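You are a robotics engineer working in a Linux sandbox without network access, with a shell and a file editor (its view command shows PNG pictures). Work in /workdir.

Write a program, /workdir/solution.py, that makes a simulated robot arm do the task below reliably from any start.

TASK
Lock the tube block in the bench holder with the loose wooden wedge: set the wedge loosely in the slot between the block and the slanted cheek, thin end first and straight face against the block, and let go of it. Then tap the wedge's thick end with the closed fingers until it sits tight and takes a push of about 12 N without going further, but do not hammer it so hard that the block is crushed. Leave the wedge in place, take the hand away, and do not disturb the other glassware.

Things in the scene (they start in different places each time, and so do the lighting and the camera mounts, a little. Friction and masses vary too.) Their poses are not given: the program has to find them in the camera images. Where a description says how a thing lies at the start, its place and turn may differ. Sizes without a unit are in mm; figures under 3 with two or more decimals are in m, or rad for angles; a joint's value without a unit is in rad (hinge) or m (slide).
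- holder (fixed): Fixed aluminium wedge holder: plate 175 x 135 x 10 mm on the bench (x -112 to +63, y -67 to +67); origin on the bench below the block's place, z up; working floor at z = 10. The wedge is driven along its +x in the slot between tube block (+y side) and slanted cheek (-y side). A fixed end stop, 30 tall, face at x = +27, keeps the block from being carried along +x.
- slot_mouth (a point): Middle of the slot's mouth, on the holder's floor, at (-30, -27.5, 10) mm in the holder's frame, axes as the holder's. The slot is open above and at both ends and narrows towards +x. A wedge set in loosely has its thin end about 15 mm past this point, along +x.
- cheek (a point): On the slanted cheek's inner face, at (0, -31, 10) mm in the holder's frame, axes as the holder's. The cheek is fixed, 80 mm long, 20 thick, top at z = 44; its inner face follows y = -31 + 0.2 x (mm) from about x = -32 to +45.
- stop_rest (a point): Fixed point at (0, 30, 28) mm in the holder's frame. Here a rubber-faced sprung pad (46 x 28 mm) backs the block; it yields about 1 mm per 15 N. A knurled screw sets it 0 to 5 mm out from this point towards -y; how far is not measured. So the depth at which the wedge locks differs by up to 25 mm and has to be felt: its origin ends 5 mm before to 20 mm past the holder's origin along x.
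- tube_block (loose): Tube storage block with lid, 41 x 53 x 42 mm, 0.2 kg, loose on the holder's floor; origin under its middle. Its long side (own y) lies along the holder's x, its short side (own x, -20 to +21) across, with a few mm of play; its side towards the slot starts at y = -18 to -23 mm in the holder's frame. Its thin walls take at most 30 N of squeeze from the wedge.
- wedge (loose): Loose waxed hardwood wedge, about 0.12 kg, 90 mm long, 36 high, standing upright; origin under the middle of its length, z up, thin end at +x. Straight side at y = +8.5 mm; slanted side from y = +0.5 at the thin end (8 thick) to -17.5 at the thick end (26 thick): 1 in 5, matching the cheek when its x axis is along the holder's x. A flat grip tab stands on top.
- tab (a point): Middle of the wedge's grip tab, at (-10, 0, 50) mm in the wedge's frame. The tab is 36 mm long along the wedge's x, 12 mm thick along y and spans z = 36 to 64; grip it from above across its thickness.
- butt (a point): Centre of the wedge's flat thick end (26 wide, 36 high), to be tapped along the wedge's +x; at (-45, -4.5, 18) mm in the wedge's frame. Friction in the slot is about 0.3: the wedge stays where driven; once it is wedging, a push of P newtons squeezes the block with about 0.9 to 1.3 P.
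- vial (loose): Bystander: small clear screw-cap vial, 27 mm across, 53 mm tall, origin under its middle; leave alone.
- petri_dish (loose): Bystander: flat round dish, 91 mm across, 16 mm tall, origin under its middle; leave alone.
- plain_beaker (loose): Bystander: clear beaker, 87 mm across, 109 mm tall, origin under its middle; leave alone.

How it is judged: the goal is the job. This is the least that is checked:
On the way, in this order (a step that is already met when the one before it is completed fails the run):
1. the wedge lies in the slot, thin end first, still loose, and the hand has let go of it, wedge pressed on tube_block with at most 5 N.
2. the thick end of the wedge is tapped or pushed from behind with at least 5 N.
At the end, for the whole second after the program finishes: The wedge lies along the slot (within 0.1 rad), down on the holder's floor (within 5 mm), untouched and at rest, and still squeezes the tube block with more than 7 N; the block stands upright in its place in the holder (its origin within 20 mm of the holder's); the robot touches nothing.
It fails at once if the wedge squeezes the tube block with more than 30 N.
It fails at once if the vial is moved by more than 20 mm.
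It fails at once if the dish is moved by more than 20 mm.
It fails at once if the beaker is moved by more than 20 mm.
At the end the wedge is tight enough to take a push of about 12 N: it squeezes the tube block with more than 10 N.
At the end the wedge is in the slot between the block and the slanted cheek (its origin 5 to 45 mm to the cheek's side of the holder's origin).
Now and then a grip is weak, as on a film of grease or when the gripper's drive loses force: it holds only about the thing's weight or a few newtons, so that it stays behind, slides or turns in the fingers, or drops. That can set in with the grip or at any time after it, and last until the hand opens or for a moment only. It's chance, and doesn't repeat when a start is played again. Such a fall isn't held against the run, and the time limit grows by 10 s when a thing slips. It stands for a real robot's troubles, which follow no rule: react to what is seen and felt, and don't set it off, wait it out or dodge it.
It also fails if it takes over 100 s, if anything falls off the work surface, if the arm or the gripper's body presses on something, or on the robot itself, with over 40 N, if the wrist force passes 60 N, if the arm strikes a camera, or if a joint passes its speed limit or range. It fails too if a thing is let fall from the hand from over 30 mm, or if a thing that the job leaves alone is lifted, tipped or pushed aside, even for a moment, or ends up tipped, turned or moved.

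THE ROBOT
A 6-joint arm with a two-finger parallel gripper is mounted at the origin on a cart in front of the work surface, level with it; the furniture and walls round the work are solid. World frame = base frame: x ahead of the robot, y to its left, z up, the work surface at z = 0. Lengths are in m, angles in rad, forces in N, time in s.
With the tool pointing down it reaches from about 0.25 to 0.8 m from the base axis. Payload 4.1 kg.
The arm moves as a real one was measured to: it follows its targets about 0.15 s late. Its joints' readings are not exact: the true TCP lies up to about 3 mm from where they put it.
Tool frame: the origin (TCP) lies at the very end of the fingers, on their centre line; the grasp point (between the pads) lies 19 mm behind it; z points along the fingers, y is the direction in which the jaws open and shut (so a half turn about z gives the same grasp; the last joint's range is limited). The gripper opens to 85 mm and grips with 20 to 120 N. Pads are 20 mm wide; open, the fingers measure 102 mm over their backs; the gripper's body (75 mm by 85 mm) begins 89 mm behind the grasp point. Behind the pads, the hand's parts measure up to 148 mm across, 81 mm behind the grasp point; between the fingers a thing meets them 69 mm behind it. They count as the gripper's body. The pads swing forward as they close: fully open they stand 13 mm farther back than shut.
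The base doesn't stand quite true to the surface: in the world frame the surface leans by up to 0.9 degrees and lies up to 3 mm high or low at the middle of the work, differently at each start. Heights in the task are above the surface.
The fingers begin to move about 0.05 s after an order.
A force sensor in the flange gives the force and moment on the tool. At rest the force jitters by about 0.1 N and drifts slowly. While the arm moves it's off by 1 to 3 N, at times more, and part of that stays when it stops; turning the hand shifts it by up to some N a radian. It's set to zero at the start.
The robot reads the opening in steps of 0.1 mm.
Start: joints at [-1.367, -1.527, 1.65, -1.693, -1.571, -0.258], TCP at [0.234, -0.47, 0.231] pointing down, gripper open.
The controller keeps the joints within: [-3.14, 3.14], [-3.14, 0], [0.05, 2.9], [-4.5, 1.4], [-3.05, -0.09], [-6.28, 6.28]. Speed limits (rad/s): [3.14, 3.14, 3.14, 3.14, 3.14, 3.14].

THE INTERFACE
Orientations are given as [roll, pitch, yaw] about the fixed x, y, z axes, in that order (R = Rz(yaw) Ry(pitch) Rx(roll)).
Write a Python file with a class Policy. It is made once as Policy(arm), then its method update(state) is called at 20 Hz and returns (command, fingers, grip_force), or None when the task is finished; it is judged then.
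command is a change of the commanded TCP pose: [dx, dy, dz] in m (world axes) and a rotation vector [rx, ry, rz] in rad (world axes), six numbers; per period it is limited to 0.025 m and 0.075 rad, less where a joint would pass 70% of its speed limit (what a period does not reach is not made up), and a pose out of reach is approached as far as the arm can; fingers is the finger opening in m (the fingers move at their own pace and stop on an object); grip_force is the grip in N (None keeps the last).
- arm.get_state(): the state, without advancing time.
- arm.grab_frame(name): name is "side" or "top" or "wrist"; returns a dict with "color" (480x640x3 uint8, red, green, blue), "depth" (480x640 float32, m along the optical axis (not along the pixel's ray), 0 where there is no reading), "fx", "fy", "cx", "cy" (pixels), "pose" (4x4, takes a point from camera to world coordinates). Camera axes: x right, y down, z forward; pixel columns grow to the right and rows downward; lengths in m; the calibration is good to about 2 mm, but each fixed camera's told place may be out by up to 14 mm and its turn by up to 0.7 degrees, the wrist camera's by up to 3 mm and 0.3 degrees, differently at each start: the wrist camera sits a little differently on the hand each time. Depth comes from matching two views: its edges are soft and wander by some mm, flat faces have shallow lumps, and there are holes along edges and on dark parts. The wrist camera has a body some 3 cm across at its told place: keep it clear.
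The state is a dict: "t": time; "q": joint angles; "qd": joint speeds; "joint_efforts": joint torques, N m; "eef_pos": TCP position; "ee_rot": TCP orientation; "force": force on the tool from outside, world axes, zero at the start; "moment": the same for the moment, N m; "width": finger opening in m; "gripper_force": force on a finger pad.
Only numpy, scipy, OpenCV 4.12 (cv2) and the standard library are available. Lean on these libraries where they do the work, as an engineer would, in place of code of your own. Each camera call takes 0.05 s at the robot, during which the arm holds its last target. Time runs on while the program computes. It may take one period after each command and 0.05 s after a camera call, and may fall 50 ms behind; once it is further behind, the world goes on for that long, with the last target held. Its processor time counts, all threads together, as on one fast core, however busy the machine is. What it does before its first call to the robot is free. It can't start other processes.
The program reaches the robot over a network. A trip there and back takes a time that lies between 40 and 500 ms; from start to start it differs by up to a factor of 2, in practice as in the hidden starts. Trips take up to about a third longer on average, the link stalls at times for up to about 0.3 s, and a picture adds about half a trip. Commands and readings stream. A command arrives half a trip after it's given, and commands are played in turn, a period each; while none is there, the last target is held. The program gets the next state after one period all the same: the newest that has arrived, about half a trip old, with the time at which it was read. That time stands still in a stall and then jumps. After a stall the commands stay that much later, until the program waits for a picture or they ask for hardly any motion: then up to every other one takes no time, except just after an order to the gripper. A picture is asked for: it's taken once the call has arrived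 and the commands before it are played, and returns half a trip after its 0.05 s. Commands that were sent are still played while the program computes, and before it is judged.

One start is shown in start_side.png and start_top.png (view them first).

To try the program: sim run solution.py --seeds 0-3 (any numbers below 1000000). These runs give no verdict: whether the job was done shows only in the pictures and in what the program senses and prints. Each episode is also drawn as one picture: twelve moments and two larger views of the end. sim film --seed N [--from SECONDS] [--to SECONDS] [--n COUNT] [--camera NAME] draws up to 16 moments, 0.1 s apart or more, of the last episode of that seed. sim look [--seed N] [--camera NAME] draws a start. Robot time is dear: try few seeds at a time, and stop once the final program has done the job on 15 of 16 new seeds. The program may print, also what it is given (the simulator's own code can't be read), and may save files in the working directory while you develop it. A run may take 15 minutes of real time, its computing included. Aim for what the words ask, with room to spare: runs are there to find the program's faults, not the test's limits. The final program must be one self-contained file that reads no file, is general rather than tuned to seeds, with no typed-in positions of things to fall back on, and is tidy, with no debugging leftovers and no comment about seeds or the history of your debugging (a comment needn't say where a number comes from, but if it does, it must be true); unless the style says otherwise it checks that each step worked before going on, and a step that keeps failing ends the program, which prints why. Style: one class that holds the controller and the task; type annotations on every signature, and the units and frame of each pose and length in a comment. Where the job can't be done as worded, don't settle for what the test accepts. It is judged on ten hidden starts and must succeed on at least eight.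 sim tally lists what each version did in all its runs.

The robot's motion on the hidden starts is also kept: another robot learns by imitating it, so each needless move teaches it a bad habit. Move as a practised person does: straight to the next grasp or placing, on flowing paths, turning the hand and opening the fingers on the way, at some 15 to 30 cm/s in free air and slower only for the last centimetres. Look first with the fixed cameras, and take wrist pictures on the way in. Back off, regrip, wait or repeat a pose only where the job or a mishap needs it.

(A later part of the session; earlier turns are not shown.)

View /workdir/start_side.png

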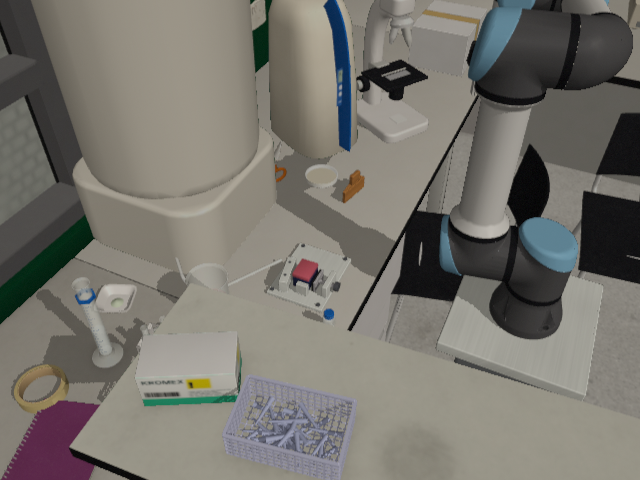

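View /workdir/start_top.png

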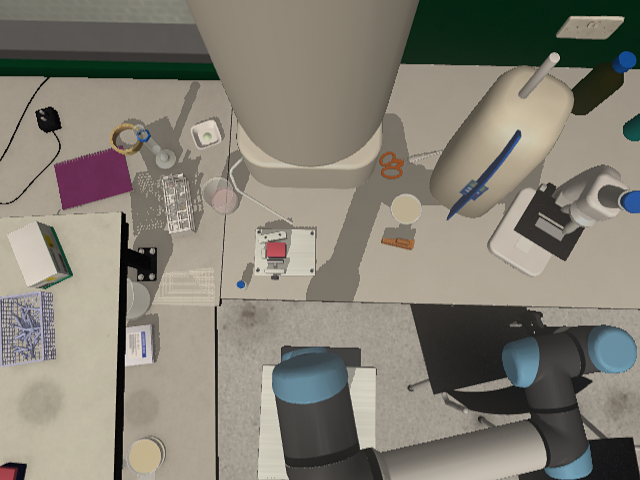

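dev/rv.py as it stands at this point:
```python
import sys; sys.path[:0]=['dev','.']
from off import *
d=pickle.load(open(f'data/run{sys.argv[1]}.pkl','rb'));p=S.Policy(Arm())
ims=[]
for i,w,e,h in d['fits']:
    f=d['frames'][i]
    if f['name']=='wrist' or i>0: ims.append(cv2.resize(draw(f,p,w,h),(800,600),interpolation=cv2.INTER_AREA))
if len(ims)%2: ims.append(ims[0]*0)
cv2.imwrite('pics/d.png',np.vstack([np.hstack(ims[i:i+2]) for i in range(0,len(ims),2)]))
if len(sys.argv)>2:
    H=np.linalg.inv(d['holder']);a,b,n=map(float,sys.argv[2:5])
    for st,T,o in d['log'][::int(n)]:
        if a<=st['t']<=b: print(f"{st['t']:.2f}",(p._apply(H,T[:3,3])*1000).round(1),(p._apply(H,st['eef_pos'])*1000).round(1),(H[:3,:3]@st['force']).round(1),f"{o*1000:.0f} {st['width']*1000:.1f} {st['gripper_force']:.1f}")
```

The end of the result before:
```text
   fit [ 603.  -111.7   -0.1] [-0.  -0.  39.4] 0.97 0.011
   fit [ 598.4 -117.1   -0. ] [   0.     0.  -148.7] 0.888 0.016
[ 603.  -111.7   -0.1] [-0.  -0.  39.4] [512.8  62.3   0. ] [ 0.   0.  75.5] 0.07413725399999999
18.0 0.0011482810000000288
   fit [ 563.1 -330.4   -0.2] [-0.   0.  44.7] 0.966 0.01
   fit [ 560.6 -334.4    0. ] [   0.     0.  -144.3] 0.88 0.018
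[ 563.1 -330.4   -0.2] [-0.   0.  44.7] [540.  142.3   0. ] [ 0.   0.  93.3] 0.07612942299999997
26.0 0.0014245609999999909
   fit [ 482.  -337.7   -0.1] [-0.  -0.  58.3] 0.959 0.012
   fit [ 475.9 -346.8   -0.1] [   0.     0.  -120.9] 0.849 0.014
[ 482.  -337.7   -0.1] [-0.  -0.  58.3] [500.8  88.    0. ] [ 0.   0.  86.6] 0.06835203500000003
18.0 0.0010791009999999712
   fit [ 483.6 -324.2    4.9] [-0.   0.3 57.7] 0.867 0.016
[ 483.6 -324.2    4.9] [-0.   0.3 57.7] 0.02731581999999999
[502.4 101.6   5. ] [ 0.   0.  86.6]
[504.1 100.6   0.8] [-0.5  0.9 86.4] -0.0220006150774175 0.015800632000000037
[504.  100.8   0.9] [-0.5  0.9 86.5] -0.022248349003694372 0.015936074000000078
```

```bash
cd /workdir; python3 dev/mk.py; sim run dev/run.py --seeds 1; python3 dev/rv.py 0 2.5 30 1
```

View /workdir/pics/d.png

```text
seed 1: ran (20.63 s, 0.05 s of it while the program computed)
  peaks (forces smoothed over 0.04 s; joint_speed as a share of its limit): {'wrist_N': 49.69, 'joint_speed': 0.39}
  printed:
    0.00 wedge [ 4.808e+02 -3.549e+02 -1.000e-01] [-0.  -0.  75.3] in holder [ 4.808e+02 -3.549e+02 -1.000e-01] [-0.  -0.  75.3] [0.96, 0.86] 0.03s
     lean 18.0
    2.38 wedge [ 4.875e+02 -3.717e+02  2.000e-01] [-0.1  0.2 74.6] in holder [-5.378e+02  5.460e+01  2.000e-01] [ -0.1   0.2 -21.1] [0.89] 0.02s
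    5.93 wedge [540.9  48.4  29.9] [-0.6  0.1 95.4] in holder [-107.7  -35.5   29.7] [-0.6  0.1 -0.4] [0.81] 0.02s
     holder [492.3 149.3  -0.5] [ 0.6  0.2 96.3] corr [-2.5  2.9 -0.8] [0.6 0.2 0.6] block -21.3 jaw -5.6
    8.12 wedge [535.   94.8   8.9] [  0.2  -0.2 100. ] in holder [-58.8 -36.3   9.6] [-0.4 -0.3  3.7] [0.86] 0.02s
     taphand [-55.5 -32.6  26.6] [180. -18.   0.]
    tap 0.0181 0.0161 10.7
    tap 0.0196 0.0173 13.7
    tap 0.0204 0.0180 14.9
    tap 0.0209 0.0183 16.5
    proof 0.0209 0.0184 16.0
    18.91 wedge [510.8 165.7   8.9] [ 0.6 -0.4 96.2] in holder [ 14.3 -20.1   9.7] [-0.  -0.6 -0.2] [0.87] 0.02s
    Locked: the wedge took 16.0 N without going further.
    saved 0 t 18.9083
seed 1 drawn, picture: /workdir/pics/film_4_1.png
1 run
2.78 [-543.2   83.2   99.4] [-544.4   85.3  102.4] [7.6 2.  1.8] 32 32.0 0.0
2.83 [-541.8   81.1   95.8] [-544.4   85.2  102.3] [7.4 2.  1.4] 32 32.0 0.0
2.88 [-539.8   78.4   90.8] [-544.4   85.1  102.2] [7.6 2.2 1.4] 32 32.0 0.0
2.93 [-537.2   75.4   84. ] [-544.4   85.   102.1] [7.4 2.5 1.6] 32 32.0 0.0
2.98 [-534.3   72.4   75.8] [-544.4   85.   102.1] [7.5 2.6 1.5] 32 32.0 0.0
3.03 [-531.7   70.1   68.3] [-544.3   84.8  101.9] [7.5 2.1 1.8] 32 32.0 0.0
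3.08 [-529.6   68.6   62. ] [-544.1   84.3  101.2] [7.  2.5 1.9] 32 32.0 0.0
3.13 [-527.9   67.4   56.7] [-543.4   83.3   99.6] [7.2 2.9 2.6] 32 32.0 0.0
3.18 [-526.5   66.6   52.2] [-542.4   81.7   96.8] [7.  2.4 2.3] 32 32.0 0.0
3.23 [-525.4   66.    48.5] [-540.8   79.5   92.6] [7.1 1.7 1.6] 32 32.0 0.0
3.28 [-524.5   65.5   45.5] [-538.7   76.9   87. ] [7.4 1.6 1.8] 32 32.0 0.0
3.33 [-523.7   65.2   43.1] [-536.7   74.8   81.5] [7.6 2.1 1.5] 32 32.0 0.0
3.38 [-523.5   65.1   42.3] [-534.2   72.5   74.6] [7.2 2.  1.1] 32 32.0 0.0
3.43 [-523.5   65.1   42.3] [-531.5   70.2   67.1] [7.2 1.5 1.7] 0 32.0 0.0
3.48 [-523.5   65.1   42.3] [-529.6   68.8   61.3] [7.5 1.2 0.8] 0 32.0 0.0
3.53 [-523.5   65.1   42.3] [-527.9   67.6   56.3] [7.6 2.8 0.9] 0 32.0 0.0
3.58 [-523.5   65.1   42.3] [-526.5   66.8   52.1] [7.3 2.1 0.4] 0 32.0 0.0
3.63 [-523.5   65.1   42.3] [-525.4   66.1   48.5] [7.2 1.5 0.5] 0 32.0 0.0
3.68 [-523.5   65.1   42.3] [-524.5   65.7   45.9] [7.4 1.9 0.5] 0 31.4 0.0
3.73 [-523.5   65.1   42.3] [-524.    65.4   44.2] [7.4 1.7 0.9] 0 24.8 0.0
3.78 [-523.5   65.1   42.3] [-523.7   65.3   43.2] [7.5 1.4 1.5] 0 17.3 0.4
3.83 [-523.5   65.1   43.8] [-523.6   65.1   42.8] [ 6.7  4.1 12.8] 0 10.3 27.8
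3.88 [-523.4   65.1   46.2] [-523.7   65.1   42.8] [7.8 3.3 7.9] 0 10.3 27.5
3.93 [-523.2   65.1   51. ] [-523.7   65.1   42.8] [8.1 3.9 8.6] 0 10.3 27.6
3.98 [-522.2   64.9   57.6] [-523.7   65.    42.8] [8.2 3.8 8.9] 0 10.3 27.6
4.03 [-519.8   64.4   65.1] [-523.7   65.    42.8] [7.7 3.9 9. ] 0 10.3 27.6
4.08 [-515.8   63.4   70.2] [-523.7   65.    42.8] [7.8 3.8 8. ] 0 10.3 27.5
4.13 [-510.    62.    72.4] [-523.6   65.1   43. ] [ 7.3  2.  -0.1] 0 10.3 26.7
4.18 [-502.1   60.    72.5] [-523.4   65.2   43.7] [ 7.2  2.  -0.7] 0 10.3 26.7
4.23 [-492.3   57.6   72.5] [-523.2   65.2   45.8] [ 6.7  1.7 -1.3] 0 10.3 26.7
4.28 [-480.7   54.7   72.6] [-522.8   65.2   49.4] [ 7.3  2.  -1.5] 0 10.3 26.7
4.33 [-467.5   51.4   72.7] [-521.9   65.    54.6] [ 6.5  2.3 -0.3] 0 10.3 26.7
4.38 [-454.1   48.1   72.7] [-520.1   64.5   60.2] [6.9 2.  0.5] 0 10.3 26.7
4.43 [-440.8   44.7   72.8] [-517.    63.6   65.1] [5.9 2.1 0.8] 0 10.3 26.7
4.47 [-427.5   41.4   72.9] [-513.1   62.6   68. ] [5.9 2.2 0.8] 0 10.3 26.7
4.53 [-414.2   38.1   73. ] [-505.6   60.7   70.4] [6.  1.9 0.6] 0 10.3 26.7
4.58 [-400.9   34.7   73.1] [-497.1   58.6   71.4] [5.4 2.2 1. ] 0 10.3 26.7
4.63 [-387.5   31.4   73.1] [-486.8   56.    72. ] [6.2 0.8 0.1] 0 10.3 26.7
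4.68 [-374.2   28.1   73.2] [-475.2   53.    72.3] [ 5.8  1.8 -0.5] 0 10.3 26.7
4.73 [-360.9   24.8   73.3] [-462.8   49.9   72.5] [6.6 1.7 0.9] 0 10.3 26.7
4.78 [-347.6   21.4   73.4] [-449.9   46.6   72.7] [ 6.2  2.2 -0.5] 0 10.3 26.7
4.83 [-334.2   18.1   73.4] [-436.8   43.3   72.8] [7.  2.2 0.3] 0 10.3 26.7
4.88 [-320.9   14.8   73.5] [-423.6   40.    72.9] [ 6.5  2.3 -0. ] 0 10.3 26.7
4.93 [-307.6   11.4   73.6] [-410.4   36.7   73. ] [6.9 2.8 0. ] 0 10.3 26.7
4.98 [-294.3    8.1   73.7] [-397.1   33.3   73.1] [5.9 3.4 1.1] 0 10.3 26.7
5.03 [-280.9    4.8   73.8] [-383.8   30.    73.2] [6.5 3.  0.7] 0 10.3 26.7
5.08 [-267.6    1.5   73.8] [-370.4   26.7   73.2] [7.9 3.  0.1] 0 10.3 26.7
5.13 [-254.3   -1.9   73.9] [-357.1   23.3   73.3] [6.9 1.7 0.3] 0 10.3 26.7
5.18 [-241.    -5.2   74. ] [-343.8   20.    73.4] [6.9 2.4 0.9] 0 10.3 26.7
5.23 [-227.6   -8.5   74.1] [-330.5   16.7   73.5] [ 8.3  2.  -0.4] 0 10.3 26.7
5.28 [-214.3  -11.8   74.2] [-317.2   13.4   73.5] [ 6.4  3.2 -0.7] 0 10.3 26.7
5.33 [-201.   -15.2   74.2] [-303.9   10.    73.6] [ 6.6  3.5 -0.2] 0 10.3 26.7
5.38 [-187.7  -18.5   74.3] [-290.5    6.7   73.7] [ 6.3  3.2 -1.1] 0 10.3 26.7
5.43 [-174.3  -21.8   74.4] [-277.2    3.4   73.7] [ 6.6  2.4 -1. ] 0 10.3 26.7
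5.47 [-161.   -25.2   74.5] [-266.1    0.6   73.8] [ 6.9  2.8 -0.2] 0 10.3 26.7
5.53 [-147.7  -28.5   74.5] [-250.6   -3.3   73.9] [6.9 2.1 0.5] 0 10.3 26.7
5.58 [-135.6  -31.5   74.6] [-237.3   -6.6   74. ] [ 7.2  2.3 -0.3] 0 10.3 26.7
5.63 [-125.3  -34.1   74.7] [-224.    -9.9   74. ] [7.7 2.  0.2] 0 10.3 26.7
5.68 [-116.9  -36.2   74.7] [-210.6  -13.2   74.1] [ 7.1  2.7 -0.7] 0 10.3 26.7
5.73 [-110.4  -37.8   74.8] [-197.4  -16.6   74.2] [8.  3.2 0.1] 0 10.3 26.7
5.78 [-105.8  -39.    74.8] [-184.   -19.9   74.3] [ 7.2  2.6 -0.7] 0 10.3 26.7
5.83 [-103.4  -39.5   74.8] [-170.7  -23.2   74.4] [7.1 2.7 0.2] 0 10.3 26.7
5.88 [-101.9  -39.9   74.8] [-157.7  -26.4   74.4] [ 7.5  3.1 -0.4] 0 10.3 26.7
5.93 [-101.4  -40.    74.1] [-145.5  -29.4   74.5] [ 7.5  2.7 -0.3] 0 10.3 26.7
6.33 [-99.8 -40.4  71.9] [-102.8  -39.6   74.7] [ 7.2  3.3 -0.3] 0 10.3 26.7
6.37 [-97.2 -41.   68.5] [-102.4  -39.7   74.7] [ 6.9  3.5 -0.4] 0 10.3 26.7
6.42 [-94.1 -41.5  64.9] [-102.2  -39.8   74.7] [7.2 3.  0.1] 0 10.3 26.7
6.47 [-90.7 -41.9  61.6] [-102.1  -39.8   74.7] [ 7.1  3.3 -0.2] 0 10.3 26.7
6.53 [-86.9 -41.8  58.9] [-102.   -39.8   74.7] [6.5 3.2 0. ] 0 10.3 26.7
6.58 [-82.5 -41.1  57.5] [-101.8  -39.9   74.5] [7.  3.7 0.5] 0 10.3 26.7
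6.62 [-78.1 -40.2  56.5] [-101.3  -40.    73.8] [6.7 3.1 0.7] 0 10.3 26.7
6.67 [-74.6 -39.5  55.8] [-100.   -40.4   72.1] [6.2 3.7 0.6] 0 10.3 26.7
6.72 [-71.6 -38.9  55.1] [-98.1 -40.8  69.8] [5.8 3.4 1. ] 0 10.3 26.7
6.78 [-69.1 -38.4  54.5] [-95.6 -41.2  66.9] [7.  3.3 0.1] 0 10.3 26.7
6.83 [-67.2 -38.   53.8] [-92.6 -41.5  63.9] [ 6.9  3.1 -0.4] 0 10.3 26.7
6.88 [-65.7 -37.7  53. ] [-89.  -41.5  61.3] [ 6.6  2.5 -0. ] 0 10.3 26.7
6.92 [-64.7 -37.5  52. ] [-85.7 -41.1  59.5] [ 7.2  3.6 -0.4] 0 10.3 26.7
6.97 [-64.2 -37.4  50.9] [-81.2 -40.5  57.7] [7.3 3.5 0.2] 0 10.3 26.7
7.03 [-64.1 -37.4  50.1] [-77.5 -39.9  56.6] [6.9 3.4 0.1] 0 10.3 26.7
7.08 [-64.1 -37.4  50.1] [-74.3 -39.3  55.8] [7.1 3.3 0.6] 0 10.3 26.7
7.12 [-64.1 -37.4  50.1] [-71.5 -38.8  55. ] [7.5 3.5 0.8] 0 10.3 26.7
7.17 [-64.1 -37.4  50.1] [-69.2 -38.3  54.2] [ 7.4  3.5 -0.1] 26 10.3 26.7
7.22 [-64.1 -37.4  50.1] [-67.6 -38.4  53.8] [ 2.2  3.7 16.6] 26 10.3 28.5
7.28 [-64.1 -37.4  50.1] [-66.7 -38.7  53.6] [-3.3  7.1 30.5] 26 10.3 30.1
7.33 [-64.1 -37.4  50.1] [-66.3 -39.   53.4] [-7.5 11.5 43.7] 26 10.3 31.4
7.38 [-64.1 -37.4  50.1] [-66.2 -39.1  53.3] [-9.5 13.9 48.4] 26 10.3 31.9
7.42 [-64.1 -37.4  50.1] [-66.2 -39.2  53.3] [-10.   16.   50.2] 26 10.3 31.9
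7.47 [-65.  -37.3  50.3] [-65.  -38.2  51.7] [7.2 3.5 1.4] 26 17.6 0.0
7.53 [-67.7 -37.1  50.8] [-64.3 -37.5  50.7] [7.1 3.5 1.1] 26 24.8 0.0
7.58 [-72.2 -36.6  51.6] [-64.2 -37.4  50.3] [6.9 3.1 1.6] 26 25.9 0.0
7.62 [-78.5 -36.1  52.8] [-64.1 -37.4  50.2] [7.2 2.9 1.5] 26 25.9 0.0
7.67 [-85.5 -35.4  54. ] [-64.1 -37.4  50.2] [6.9 3.  1.6] 26 25.9 0.0
7.72 [-92.5 -34.8  55.3] [-64.1 -37.4  50.2] [7.  2.8 1.5] 26 25.9 0.0
7.78 [-99.6 -34.1  56.6] [-64.4 -37.3  50.2] [7.4 2.9 1.7] 26 25.9 0.0
7.83 [-106.6  -33.5   57.9] [-65.3 -37.2  50.4] [8.3 3.2 1.9] 26 25.9 0.0
7.88 [-112.9  -32.9   59. ] [-67.4 -37.   50.7] [8.2 2.9 1. ] 26 25.9 0.0
7.92 [-117.4  -32.5   59.8] [-70.9 -36.7  51.4] [7.8 3.5 1.4] 26 25.9 0.0
7.97 [-120.1  -32.2   60.3] [-75.8 -36.3  52.3] [8.3 2.7 1.5] 26 25.9 0.0
8.03 [-121.   -32.1   60.5] [-81.7 -35.8  53.3] [8.9 3.5 1.3] 26 25.9 0.0
8.07 [-121.   -32.1   60.5] [-88.1 -35.2  54.5] [8.5 3.7 1.5] 0 25.9 0.0
8.12 [-121.1  -32.5   59.6] [-94.8 -34.7  55.7] [7.5 2.4 1.1] 0 25.9 0.0
8.51 [-121.5  -33.6   57. ] [-120.6  -32.2   60.4] [7.4 3.2 1.4] 0 0.4 0.0
8.56 [-122.   -35.    53.8] [-120.8  -32.2   60.4] [7.4 3.4 1.2] 0 0.0 0.0
8.61 [-122.4  -36.3   50.7] [-120.9  -32.2   60.5] [7.7 3.3 1.3] 0 0.0 0.0
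8.66 [-122.8  -37.7   47.5] [-120.9  -32.1   60.5] [7.6 3.4 1.2] 0 0.0 0.0
8.71 [-123.1  -39.    44.3] [-121.   -32.2   60.5] [7.5 3.3 1.3] 0 0.0 0.0
8.76 [-123.4  -40.3   41.1] [-121.   -32.3   60.2] [7.7 3.2 1.7] 0 0.0 0.0
8.81 [-123.6  -41.7   38. ] [-121.2  -32.8   59.4] [7.6 3.2 1.9] 0 0.0 0.0
8.86 [-123.7  -43.    34.7] [-121.5  -33.5   57.7] [7.  3.6 2.2] 0 0.0 0.0
8.91 [-123.6  -44.2   31.5] [-121.8  -34.5   55.3] [7.  4.  1.1] 0 0.0 0.0
8.96 [-123.   -45.4   28.3] [-122.1  -35.7   52.5] [7.6 3.8 1.4] 0 0.0 0.0
9.01 [-121.3  -45.7   26.6] [-122.5  -36.9   49.5] [7.1 3.5 1.1] 0 0.0 0.0
9.06 [-118.   -45.1   26.6] [-122.9  -38.2   46.5] [6.9 2.7 1.4] 0 0.0 0.0
9.11 [-114.6  -44.4   26.6] [-123.2  -39.5   43.4] [6.7 3.6 1.7] 0 0.0 0.0
9.15 [-111.2  -43.7   26.6] [-123.4  -40.5   40.7] [7.2 3.  2.2] 0 0.0 0.0
9.21 [-107.8  -43.    26.6] [-123.5  -42.    37. ] [7.2 3.2 2.3] 0 0.0 0.0
9.26 [-104.4  -42.4   26.6] [-123.4  -43.3   33.9] [7.3 3.  1.7] 0 0.0 0.0
9.31 [-101.   -41.7   26.6] [-122.8  -44.2   31.1] [7.1 2.8 1. ] 0 0.0 0.0
9.36 [-97.6 -41.   26.6] [-121.4  -44.7   29. ] [6.2 3.1 1.1] 0 0.0 0.0
9.41 [-94.2 -40.3  26.6] [-119.1  -44.6   27.8] [7.1 3.  0.9] 0 0.0 0.0
9.46 [-90.8 -39.6  26.6] [-116.3  -44.4   27.2] [6.9 2.8 0.7] 0 0.0 0.0
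9.51 [-87.4 -39.   26.6] [-113.3  -44.    26.9] [6.8 3.1 1.2] 0 0.0 0.0
9.55 [-84.1 -38.3  26.6] [-110.6  -43.5   26.8] [5.2 2.5 1.4] 0 0.0 1.0
9.60 [-80.7 -37.6  26.6] [-107.4  -42.9   26.7] [6.8 2.9 1.8] 0 0.0 0.2
9.66 [-77.3 -36.9  26.6] [-103.5  -42.2   26.7] [5.9 3.  1.7] 0 -0.0 0.2
9.71 [-73.9 -36.2  26.6] [-100.1  -41.5   26.6] [6.7 2.7 1.9] 0 -0.0 0.2
9.76 [-71.5 -35.8  26.6] [-96.7 -40.9  26.6] [4.9 3.6 2.1] 0 0.0 1.0
9.81 [-70.2 -35.5  26.6] [-93.4 -40.2  26.6] [5.1 3.  2.4] 0 0.0 0.6
9.86 [-69.3 -35.3  26.6] [-90.  -39.5  26.6] [5.6 3.1 1.6] 0 0.0 0.5
9.91 [-68.9 -35.3  26.6] [-86.6 -38.8  26.6] [5.7 3.5 1.6] 0 0.0 0.5
9.96 [-68.7 -35.2  26.6] [-83.2 -38.1  26.6] [5.6 3.5 1.4] 0 0.0 0.5
10.01 [-68.6 -35.2  26.6] [-79.9 -37.4  26.6] [5.8 3.1 1.8] 0 0.0 0.6
10.06 [-68.6 -35.2  26.6] [-76.7 -36.8  26.6] [5.3 3.4 1.7] 0 0.0 1.0
10.11 [-68.5 -35.2  26.6] [-74.2 -36.3  26.6] [5.6 3.8 2. ] 0 0.0 0.8
10.15 [-68.1 -35.1  26.6] [-72.5 -35.9  26.6] [5.4 3.5 2. ] 0 0.0 0.8
10.21 [-67.  -34.9  26.6] [-70.9 -35.6  26.6] [5.3 3.5 1.7] 0 0.0 0.8
10.26 [-66.1 -34.7  26.6] [-70.  -35.4  26.6] [5.2 3.6 1.4] 0 0.0 0.9
10.31 [-65.3 -34.5  26.6] [-69.4 -35.3  26.6] [5.  3.7 1.3] 0 0.0 0.9
10.36 [-64.8 -34.4  26.6] [-69.1 -35.2  26.6] [5.  3.8 1.4] 0 0.0 0.9
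10.41 [-64.4 -34.3  26.6] [-68.9 -35.2  26.6] [5.1 3.7 1.5] 0 0.0 0.9
10.45 [-64.1 -34.3  26.6] [-68.8 -35.1  26.6] [5.  3.7 1.8] 0 0.0 0.9
10.51 [-63.7 -34.2  26.6] [-68.3 -35.   26.6] [5.2 3.1 1.5] 0 0.0 0.8
10.56 [-63.2 -34.1  26.6] [-67.6 -34.9  26.5] [5.  3.8 1. ] 0 0.0 0.9
10.61 [-62.5 -34.   26.6] [-66.8 -34.7  26.6] [5.3 3.3 1. ] 0 0.0 0.7
10.65 [-61.9 -33.8  26.6] [-66.2 -34.6  26.6] [5.4 3.4 1.2] 0 0.0 0.7
10.71 [-61.2 -33.7  26.6] [-65.5 -34.5  26.6] [5.2 3.6 1.3] 0 0.0 0.8
10.76 [-60.6 -33.6  26.6] [-65.  -34.4  26.6] [5.4 3.9 1. ] 0 0.0 0.7
10.81 [-60.1 -33.5  26.6] [-64.6 -34.3  26.6] [5.1 3.9 1.3] 0 0.0 0.8
10.86 [-59.6 -33.4  26.6] [-64.2 -34.2  26.6] [5.5 3.4 1.5] 0 0.0 0.8
10.91 [-59.1 -33.3  26.6] [-63.7 -34.1  26.6] [5.4 3.2 1.4] 0 0.0 0.7
10.96 [-58.6 -33.2  26.6] [-63.1 -34.   26.5] [5.6 3.4 1.5] 0 0.0 0.7
11.01 [-58.  -33.1  26.6] [-62.5 -33.9  26.6] [5.3 3.7 1.1] 0 0.0 0.7
11.06 [-57.4 -33.   26.6] [-61.8 -33.7  26.5] [5.5 3.8 1.3] 0 0.0 0.7
11.11 [-56.8 -32.8  26.6] [-61.3 -33.6  26.6] [5.6 3.6 1.2] 0 0.0 0.7
11.15 [-56.3 -32.7  26.6] [-60.8 -33.5  26.6] [5.4 3.5 0.8] 0 0.0 0.7
11.21 [-55.8 -32.6  26.6] [-60.2 -33.4  26.5] [5.2 3.7 1.5] 0 0.0 0.7
11.26 [-55.2 -32.5  26.6] [-59.7 -33.3  26.6] [5.4 3.4 1.4] 0 0.0 0.6
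11.30 [-54.7 -32.4  26.6] [-59.2 -33.2  26.6] [5.3 3.9 1. ] 0 0.0 0.7
11.36 [-54.1 -32.3  26.6] [-58.6 -33.1  26.6] [5.4 3.5 1.4] 0 0.0 0.7
11.40 [-53.6 -32.2  26.6] [-58.1 -33.   26.6] [5.4 3.3 1.3] 0 0.0 0.6
11.46 [-53.  -32.1  26.6] [-57.4 -32.9  26.6] [5.3 3.6 1.4] 0 0.0 0.7
11.51 [-52.5 -32.   26.6] [-56.9 -32.8  26.6] [5.1 3.3 1.1] 0 0.0 0.6
11.56 [-51.9 -31.8  26.6] [-56.3 -32.6  26.6] [5.5 3.4 1.3] 0 0.0 0.6
11.61 [-51.3 -31.7  26.6] [-55.8 -32.5  26.6] [5.5 3.9 1.1] 0 0.0 0.6
11.66 [-50.8 -31.6  26.6] [-55.2 -32.4  26.6] [5.2 3.6 1.3] 0 0.0 0.6
11.71 [-50.2 -31.5  26.6] [-54.7 -32.3  26.6] [5.3 3.6 1. ] 0 0.0 0.6
11.76 [-49.7 -31.4  26.6] [-54.1 -32.2  26.6] [5.5 3.3 1.1] 0 0.0 0.6
11.81 [-49.1 -31.3  26.6] [-53.6 -32.1  26.6] [5.5 3.9 0.9] 0 0.0 0.6
11.86 [-48.6 -31.2  26.6] [-53.  -32.   26.6] [5.5 3.8 1.4] 0 0.0 0.6
11.91 [-48.  -31.1  26.6] [-52.4 -31.9  26.6] [5.6 3.6 1.3] 0 0.0 0.6
11.96 [-47.4 -31.   26.6] [-51.9 -31.8  26.6] [5.4 3.5 1.5] 0 0.0 0.6
12.01 [-46.9 -30.9  26.6] [-51.3 -31.7  26.6] [5.  3.4 1.3] 0 0.0 0.6
12.06 [-46.3 -30.7  26.6] [-50.7 -31.5  26.6] [5.6 3.5 1.6] 0 0.0 0.5
12.11 [-45.8 -30.6  26.6] [-50.2 -31.4  26.6] [5.3 3.7 1.1] 0 0.0 0.6
12.16 [-45.2 -30.5  26.6] [-49.6 -31.3  26.6] [5.6 3.3 1.3] 0 0.0 0.6
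12.21 [-44.6 -30.4  26.6] [-49.1 -31.2  26.6] [5.8 3.6 1.5] 0 0.0 0.6
12.26 [-44.1 -30.3  26.6] [-48.5 -31.1  26.6] [6.  3.7 1.5] 0 0.0 0.6
12.31 [-43.5 -30.2  26.6] [-48.  -31.   26.6] [5.8 3.5 1.4] 0 0.0 0.6
12.36 [-43.  -30.1  26.6] [-47.4 -30.9  26.6] [5.7 3.5 1.4] 0 0.0 0.6
12.41 [-42.4 -30.   26.6] [-46.8 -30.8  26.5] [5.6 3.8 1.7] 0 0.0 0.5
12.46 [-41.8 -29.8  26.6] [-46.3 -30.6  26.6] [5.7 3.8 1.7] 0 -0.0 0.5
12.51 [-41.3 -29.7  26.6] [-45.7 -30.5  26.6] [5.8 3.8 2. ] 0 -0.0 0.6
12.56 [-40.7 -29.6  26.6] [-45.2 -30.4  26.6] [5.6 3.5 1.6] 0 -0.0 0.6
12.61 [-40.2 -29.5  26.6] [-44.6 -30.3  26.6] [5.1 3.7 1.9] 0 -0.0 1.1
12.65 [-39.9 -29.5  26.6] [-44.3 -30.2  26.6] [4.3 3.7 2.1] 0 -0.0 1.5
12.71 [-39.7 -29.4  26.6] [-43.7 -30.1  26.6] [2.8 3.7 2.3] 0 -0.0 2.0
12.76 [-39.5 -29.4  26.6] [-43.3 -30.   26.6] [2.3 4.  2.1] 0 -0.0 2.4
12.81 [-39.3 -29.3  26.6] [-42.8 -30.   26.6] [1.4 3.7 1.7] 0 -0.0 2.9
12.86 [-39.2 -29.3  26.6] [-42.4 -29.9  26.6] [0.4 3.7 1.8] 0 -0.0 3.3
12.91 [-39.8 -29.4  26.6] [-42.  -29.8  26.6] [-0.5  3.2  1.5] 0 -0.0 3.7
12.95 [-41.7 -29.8  26.6] [-41.6 -29.7  26.6] [-0.9  3.4  2.2] 0 -0.0 4.0
13.01 [-43.5 -30.2  26.6] [-41.3 -29.7  26.6] [-2.3  3.4  1.8] 0 -0.0 4.4
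13.06 [-44.2 -30.3  26.6] [-41.  -29.6  26.6] [-2.5  3.4  1.8] 0 -0.0 4.6
13.11 [-43.2 -30.1  26.6] [-40.9 -29.6  26.6] [-2.6  3.2  1.9] 0 -0.0 4.8
13.16 [-40.8 -29.6  26.6] [-40.7 -29.6  26.6] [-3.1  3.5  1.7] 0 -0.0 4.9
13.21 [-38.4 -29.1  26.6] [-40.8 -29.6  26.6] [-2.2  3.4  2. ] 0 -0.0 4.5
13.25 [-37.4 -28.9  26.6] [-41.  -29.6  26.6] [1.6 3.3 1.5] 0 -0.0 2.8
13.31 [-37.4 -28.9  26.6] [-41.6 -29.7  26.6] [7.1 2.7 1.3] 0 0.0 0.1
13.36 [-37.4 -28.9  26.6] [-42.4 -29.9  26.6] [6.8 2.7 1.5] 0 0.0 0.0
13.41 [-38.1 -29.1  26.6] [-42.9 -30.1  26.6] [6.4 2.9 1.2] 0 0.0 0.0
13.46 [-39.9 -29.4  26.6] [-42.4 -30.   26.6] [6.6 2.6 1.5] 0 0.0 0.0
13.51 [-41.6 -29.8  26.6] [-41.3 -29.7  26.6] [6.3 2.8 1.8] 0 0.0 0.8
13.56 [-42.4 -29.9  26.6] [-40.5 -29.7  26.6] [-2.7  1.8  1.7] 0 0.0 4.8
13.61 [-42.4 -29.9  26.6] [-39.9 -29.5  26.7] [-3.8  1.5  0.9] 0 0.0 5.4
13.66 [-42.4 -29.9  26.6] [-39.4 -29.4  26.7] [-4.4  1.5  0.9] 0 0.0 5.8
13.71 [-42.4 -29.9  26.6] [-39.4 -29.4  26.7] [-4.   1.6  0.7] 0 0.0 5.6
13.76 [-42.4 -29.9  26.6] [-39.7 -29.5  26.7] [0.3 2.  0.6] 0 0.0 3.5
13.81 [-42.4 -29.9  26.6] [-40.1 -29.5  26.6] [5.4 2.5 0.4] 0 0.0 0.8
13.86 [-42.4 -29.9  26.6] [-40.7 -29.6  26.6] [7.5 2.8 0.6] 0 0.0 0.0
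13.91 [-41.4 -29.8  26.6] [-41.4 -29.7  26.6] [7.  2.9 1. ] 0 0.0 0.0
13.96 [-39.1 -29.3  26.6] [-41.9 -29.9  26.6] [7.5 3.3 1.1] 0 0.0 0.0
14.01 [-36.8 -28.8  26.6] [-42.1 -29.9  26.6] [7.3 2.9 1. ] 0 0.0 0.0
14.06 [-35.8 -28.6  26.6] [-42.2 -29.9  26.6] [7.5 2.9 0.9] 0 0.0 0.0
14.11 [-35.8 -28.6  26.6] [-42.3 -29.9  26.6] [7.4 3.1 1.3] 0 0.0 0.0
14.15 [-35.8 -28.6  26.6] [-42.3 -29.9  26.6] [7.4 2.9 1.1] 0 0.0 0.0
14.21 [-36.6 -28.8  26.6] [-42.  -29.9  26.6] [7.1 2.9 1.4] 0 0.0 0.0
14.26 [-38.3 -29.1  26.6] [-41.2 -29.7  26.6] [6.5 3.1 1.6] 0 0.0 0.0
14.31 [-40.1 -29.5  26.6] [-39.9 -29.5  26.6] [3.9 2.4 1.2] 0 0.0 2.1
14.36 [-40.8 -29.6  26.6] [-39.2 -29.4  26.6] [-5.4  2.2  1.7] 0 0.0 6.1
14.41 [-40.8 -29.6  26.6] [-38.6 -29.3  26.7] [-5.8  2.   1. ] 0 0.0 6.6
14.46 [-40.8 -29.6  26.6] [-38.2 -29.2  26.7] [-6.5  1.8  0.5] 0 0.0 7.0
14.51 [-40.8 -29.6  26.6] [-38.1 -29.2  26.7] [-6.1  1.6  0.6] 0 0.0 6.8
14.56 [-40.8 -29.6  26.6] [-38.4 -29.2  26.7] [-1.7  2.1  0.4] 0 0.0 4.6
14.61 [-40.8 -29.6  26.6] [-38.8 -29.3  26.6] [4.2 2.8 0.6] 0 0.0 1.6
14.66 [-40.8 -29.6  26.6] [-39.3 -29.3  26.6] [7.3 3.  1. ] 0 0.0 0.0
14.71 [-40.  -29.5  26.6] [-39.9 -29.4  26.6] [7.2 2.9 1.2] 0 0.0 0.0
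14.75 [-38.  -29.1  26.6] [-40.3 -29.5  26.6] [6.9 2.8 1.1] 0 0.0 0.0
14.80 [-35.9 -28.7  26.6] [-40.6 -29.6  26.6] [7.4 3.  1.1] 0 0.0 0.0
14.86 [-35.1 -28.5  26.6] [-40.7 -29.6  26.6] [7.4 2.9 1.3] 0 0.0 0.0
14.91 [-35.1 -28.5  26.6] [-40.7 -29.6  26.6] [7.4 3.1 1.3] 0 0.0 0.0
14.96 [-35.1 -28.5  26.6] [-40.8 -29.6  26.6] [7.4 2.9 1.1] 0 0.0 0.0
15.01 [-35.8 -28.6  26.6] [-40.5 -29.6  26.6] [6.7 3.  1.3] 0 0.0 0.0
15.06 [-37.6 -29.   26.6] [-39.9 -29.5  26.6] [7.1 2.7 1.1] 0 0.0 0.0
15.11 [-39.4 -29.3  26.6] [-38.7 -29.2  26.6] [1.8 2.3 1.5] 0 0.0 2.6
15.15 [-40.1 -29.5  26.6] [-38.3 -29.2  26.6] [-5.   2.1  1.6] 0 0.0 5.8
15.21 [-40.1 -29.5  26.6] [-37.9 -29.2  26.7] [-8.   1.9  1.1] 0 0.0 7.4
15.26 [-40.1 -29.5  26.6] [-37.5 -29.1  26.7] [-8.2  1.4  0.7] 0 0.0 7.7
15.30 [-40.1 -29.5  26.6] [-37.5 -29.1  26.7] [-7.9  1.9  0.6] 0 0.0 7.6
15.36 [-40.1 -29.5  26.6] [-37.8 -29.1  26.7] [-3.2  1.9  0.4] 0 0.0 5.1
15.41 [-40.1 -29.5  26.6] [-38.2 -29.1  26.6] [3.  2.5 0.5] 0 0.0 2.0
15.46 [-39.3 -29.3  26.6] [-38.7 -29.2  26.6] [6.7 3.  1.2] 0 0.0 0.1
15.51 [-37.3 -28.9  26.6] [-39.2 -29.3  26.6] [7.2 2.8 1.2] 0 0.0 0.0
15.56 [-35.4 -28.6  26.6] [-39.6 -29.4  26.6] [6.9 3.1 1.1] 0 0.0 0.0
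15.61 [-34.6 -28.4  26.6] [-39.9 -29.5  26.6] [7.2 3.  1. ] 0 0.0 0.0
15.66 [-34.6 -28.4  26.6] [-40.  -29.5  26.6] [7.3 3.1 1. ] 0 0.0 0.0
15.71 [-34.6 -28.4  26.6] [-40.  -29.5  26.6] [7.3 3.4 0.9] 0 0.0 0.0
15.76 [-35.3 -28.5  26.6] [-39.8 -29.4  26.6] [7.2 3.1 0.9] 0 0.0 0.0
15.80 [-37.1 -28.9  26.6] [-39.3 -29.3  26.6] [6.8 2.9 0.7] 0 0.0 0.0
15.86 [-38.9 -29.2  26.6] [-38.1 -29.1  26.6] [1.7 2.6 1.3] 0 0.0 2.9
15.91 [-39.6 -29.4  26.6] [-37.6 -29.1  26.6] [-5.2  2.   1.3] 0 0.0 6.4
15.96 [-39.6 -29.4  26.6] [-37.4 -29.1  26.7] [-8.8  2.1  1.4] 0 0.0 7.8
16.01 [-39.6 -29.4  26.6] [-37.1 -29.   26.7] [-9.3  1.9  1.2] 0 0.0 8.1
16.06 [-39.6 -29.4  26.6] [-37.1 -29.   26.7] [-8.6  1.8  0.7] 0 0.0 7.7
16.11 [-39.6 -29.4  26.6] [-37.4 -29.   26.7] [-4.4  2.5  0.7] 0 -0.0 5.5
16.16 [-39.6 -29.4  26.6] [-37.8 -29.1  26.6] [2.6 2.9 0.5] 0 -0.0 2.3
16.20 [-39.6 -29.4  26.6] [-38.1 -29.1  26.6] [6.2 3.7 0.9] 0 0.0 0.5
16.26 [-39.6 -29.4  26.6] [-38.7 -29.2  26.6] [7.2 3.2 1.4] 0 0.0 0.0
16.31 [-39.6 -29.4  26.6] [-39.1 -29.3  26.6] [7.4 3.2 1.3] 0 0.0 0.0
16.35 [-39.6 -29.4  26.6] [-39.3 -29.3  26.6] [7.2 3.2 1.2] 0 0.0 0.0
16.41 [-39.6 -29.4  26.6] [-39.5 -29.4  26.6] [7.2 3.3 1.5] 0 0.0 0.0
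16.46 [-39.6 -29.4  26.6] [-39.5 -29.4  26.6] [7.1 3.2 1.2] 0 0.0 0.0
16.51 [-39.6 -29.4  26.6] [-39.6 -29.4  26.6] [7.1 3.2 1.2] 0 0.0 0.0
16.56 [-39.6 -29.4  26.6] [-39.6 -29.4  26.6] [7.3 3.2 0.9] 0 0.0 0.0
16.61 [-39.6 -29.4  26.6] [-39.6 -29.4  26.6] [7.3 3.3 1.3] 0 0.0 0.0
16.66 [-39.6 -29.4  26.6] [-39.6 -29.4  26.6] [7.5 3.1 1.2] 0 0.0 0.0
16.71 [-39.6 -29.4  26.6] [-39.6 -29.4  26.6] [7.4 3.1 1. ] 0 0.0 0.0
16.76 [-39.6 -29.4  26.6] [-39.6 -29.4  26.6] [7.2 3.2 1.2] 0 0.0 0.0
16.81 [-39.6 -29.4  26.6] [-39.6 -29.4  26.6] [7.5 3.2 1.4] 0 0.0 0.0
16.86 [-39.6 -29.4  26.6] [-39.6 -29.4  26.6] [7.4 3.2 1.2] 0 0.0 0.0
16.91 [-39.6 -29.4  26.6] [-39.6 -29.4  26.6] [7.3 3.3 1.1] 0 0.0 0.0
16.96 [-39.6 -29.4  26.6] [-39.6 -29.4  26.6] [7.2 3.1 1.2] 0 0.0 0.0
17.01 [-39.6 -29.4  26.6] [-39.6 -29.4  26.6] [7.3 3.3 1.3] 0 0.0 0.0
17.06 [-39.6 -29.4  26.6] [-39.6 -29.4  26.6] [7.1 3.3 1.6] 0 0.0 0.0
17.11 [-39.6 -29.4  26.6] [-39.6 -29.4  26.6] [7.2 3.3 1.5] 0 0.0 0.0
17.16 [-39.6 -29.4  26.6] [-39.6 -29.4  26.6] [7.3 3.1 1.5] 0 0.0 0.0
17.21 [-39.6 -29.4  26.6] [-39.6 -29.4  26.6] [7.5 3.3 1.4] 0 0.0 0.0
17.26 [-39.6 -29.4  26.6] [-39.6 -29.4  26.6] [7.1 3.4 1.2] 0 0.0 0.0
17.31 [-39.6 -29.4  26.6] [-39.6 -29.4  26.6] [7.5 3.1 1.2] 0 0.0 0.0
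17.36 [-39.6 -29.4  26.6] [-39.6 -29.4  26.6] [7.3 3.  1.6] 0 0.0 0.0
17.41 [-39.6 -29.4  26.6] [-39.6 -29.4  26.6] [7.4 3.4 1. ] 0 0.0 0.0
17.46 [-38.9 -29.2  26.6] [-39.6 -29.4  26.6] [7.2 3.1 1.4] 0 0.0 0.0
17.51 [-37.1 -28.9  26.6] [-39.6 -29.4  26.6] [7.4 3.2 1. ] 0 0.0 0.0
17.56 [-35.4 -28.6  26.6] [-39.6 -29.4  26.6] [7.2 3.4 1.3] 0 0.0 0.0
17.61 [-34.7 -28.4  26.6] [-39.6 -29.4  26.6] [7.5 3.4 1.3] 0 0.0 0.0
17.65 [-34.7 -28.4  26.6] [-39.6 -29.4  26.6] [7.2 3.3 1.2] 0 0.0 0.0
17.71 [-34.7 -28.4  26.6] [-39.6 -29.4  26.6] [7.3 3.3 1.2] 0 0.0 0.0
17.76 [-35.4 -28.6  26.6] [-39.4 -29.3  26.6] [7.2 3.1 1.3] 0 0.0 0.0
17.81 [-37.2 -28.9  26.6] [-38.7 -29.2  26.6] [7.  3.1 1.6] 0 0.0 0.0
17.86 [-39.  -29.3  26.6] [-37.8 -29.   26.6] [3.1 1.7 1.7] 0 0.0 2.3
17.91 [-39.7 -29.4  26.6] [-37.4 -29.   26.6] [-4.   1.7  1.7] 0 0.0 5.6
17.96 [-39.7 -29.4  26.6] [-37.2 -29.   26.7] [-7.2  1.8  1. ] 0 0.0 7.3
18.01 [-39.7 -29.4  26.6] [-37.1 -29.   26.7] [-8.9  1.7  1.2] 0 0.0 8.1
18.05 [-39.7 -29.4  26.6] [-37.1 -29.   26.7] [-8.2  1.7  1.1] 0 0.0 7.8
18.11 [-39.7 -29.4  26.6] [-37.4 -29.   26.7] [-3.1  1.9  0.7] 0 0.0 5.3
18.16 [-39.7 -29.4  26.6] [-37.8 -29.1  26.6] [2.7 2.7 0.7] 0 0.0 2.1
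18.21 [-40.5 -29.6  26.7] [-38.3 -29.1  26.6] [6.9 3.2 1. ] 0 0.0 0.1
18.26 [-42.7 -29.9  28.1] [-38.8 -29.2  26.6] [7.  2.6 1.3] 0 0.0 0.0
18.31 [-45.5 -30.3  31.3] [-39.2 -29.3  26.6] [6.8 2.8 1.2] 0 0.0 0.0
18.36 [-48.7 -30.6  36.5] [-39.4 -29.4  26.6] [7.2 3.  1.3] 0 0.0 0.0
18.41 [-52.3 -30.8  43.4] [-39.6 -29.4  26.6] [6.9 3.  1.5] 0 0.0 0.0
18.46 [-56.1 -31.   52.1] [-39.6 -29.4  26.6] [7.  3.3 1.6] 0 0.0 0.0
18.51 [-60.3 -31.2  62.6] [-39.9 -29.4  26.6] [7.5 3.4 1.2] 0 0.0 0.0
18.56 [-64.3 -31.3  73.1] [-40.7 -29.5  27. ] [7.4 3.4 0.6] 0 0.0 0.0
18.61 [-67.4 -31.3  82.1] [-42.2 -29.7  28.2] [8.2 2.8 0.4] 0 0.0 0.0
18.66 [-70.  -31.4  89.5] [-44.4 -29.9  30.7] [7.5 2.9 0.1] 0 0.0 0.0
18.71 [-71.9 -31.4  95.3] [-47.1 -30.2  34.8] [ 6.6  3.1 -0.1] 0 0.0 0.0
18.76 [-73.2 -31.4  99.4] [-50.3 -30.5  40.5] [7.6 3.  0.5] 0 0.0 0.0
18.81 [-74.1 -31.4 101.9] [-53.8 -30.8  47.9] [7.5 3.  0.3] 0 0.0 0.0
18.86 [-74.3 -31.4 102.7] [-57.6 -31.1  56.7] [7.6 3.2 1.3] 0 0.0 0.0
18.91 [-74.3 -31.4 102.7] [-61.4 -31.4  66. ] [6.5 2.7 0.9] 0 0.0 0.0
```

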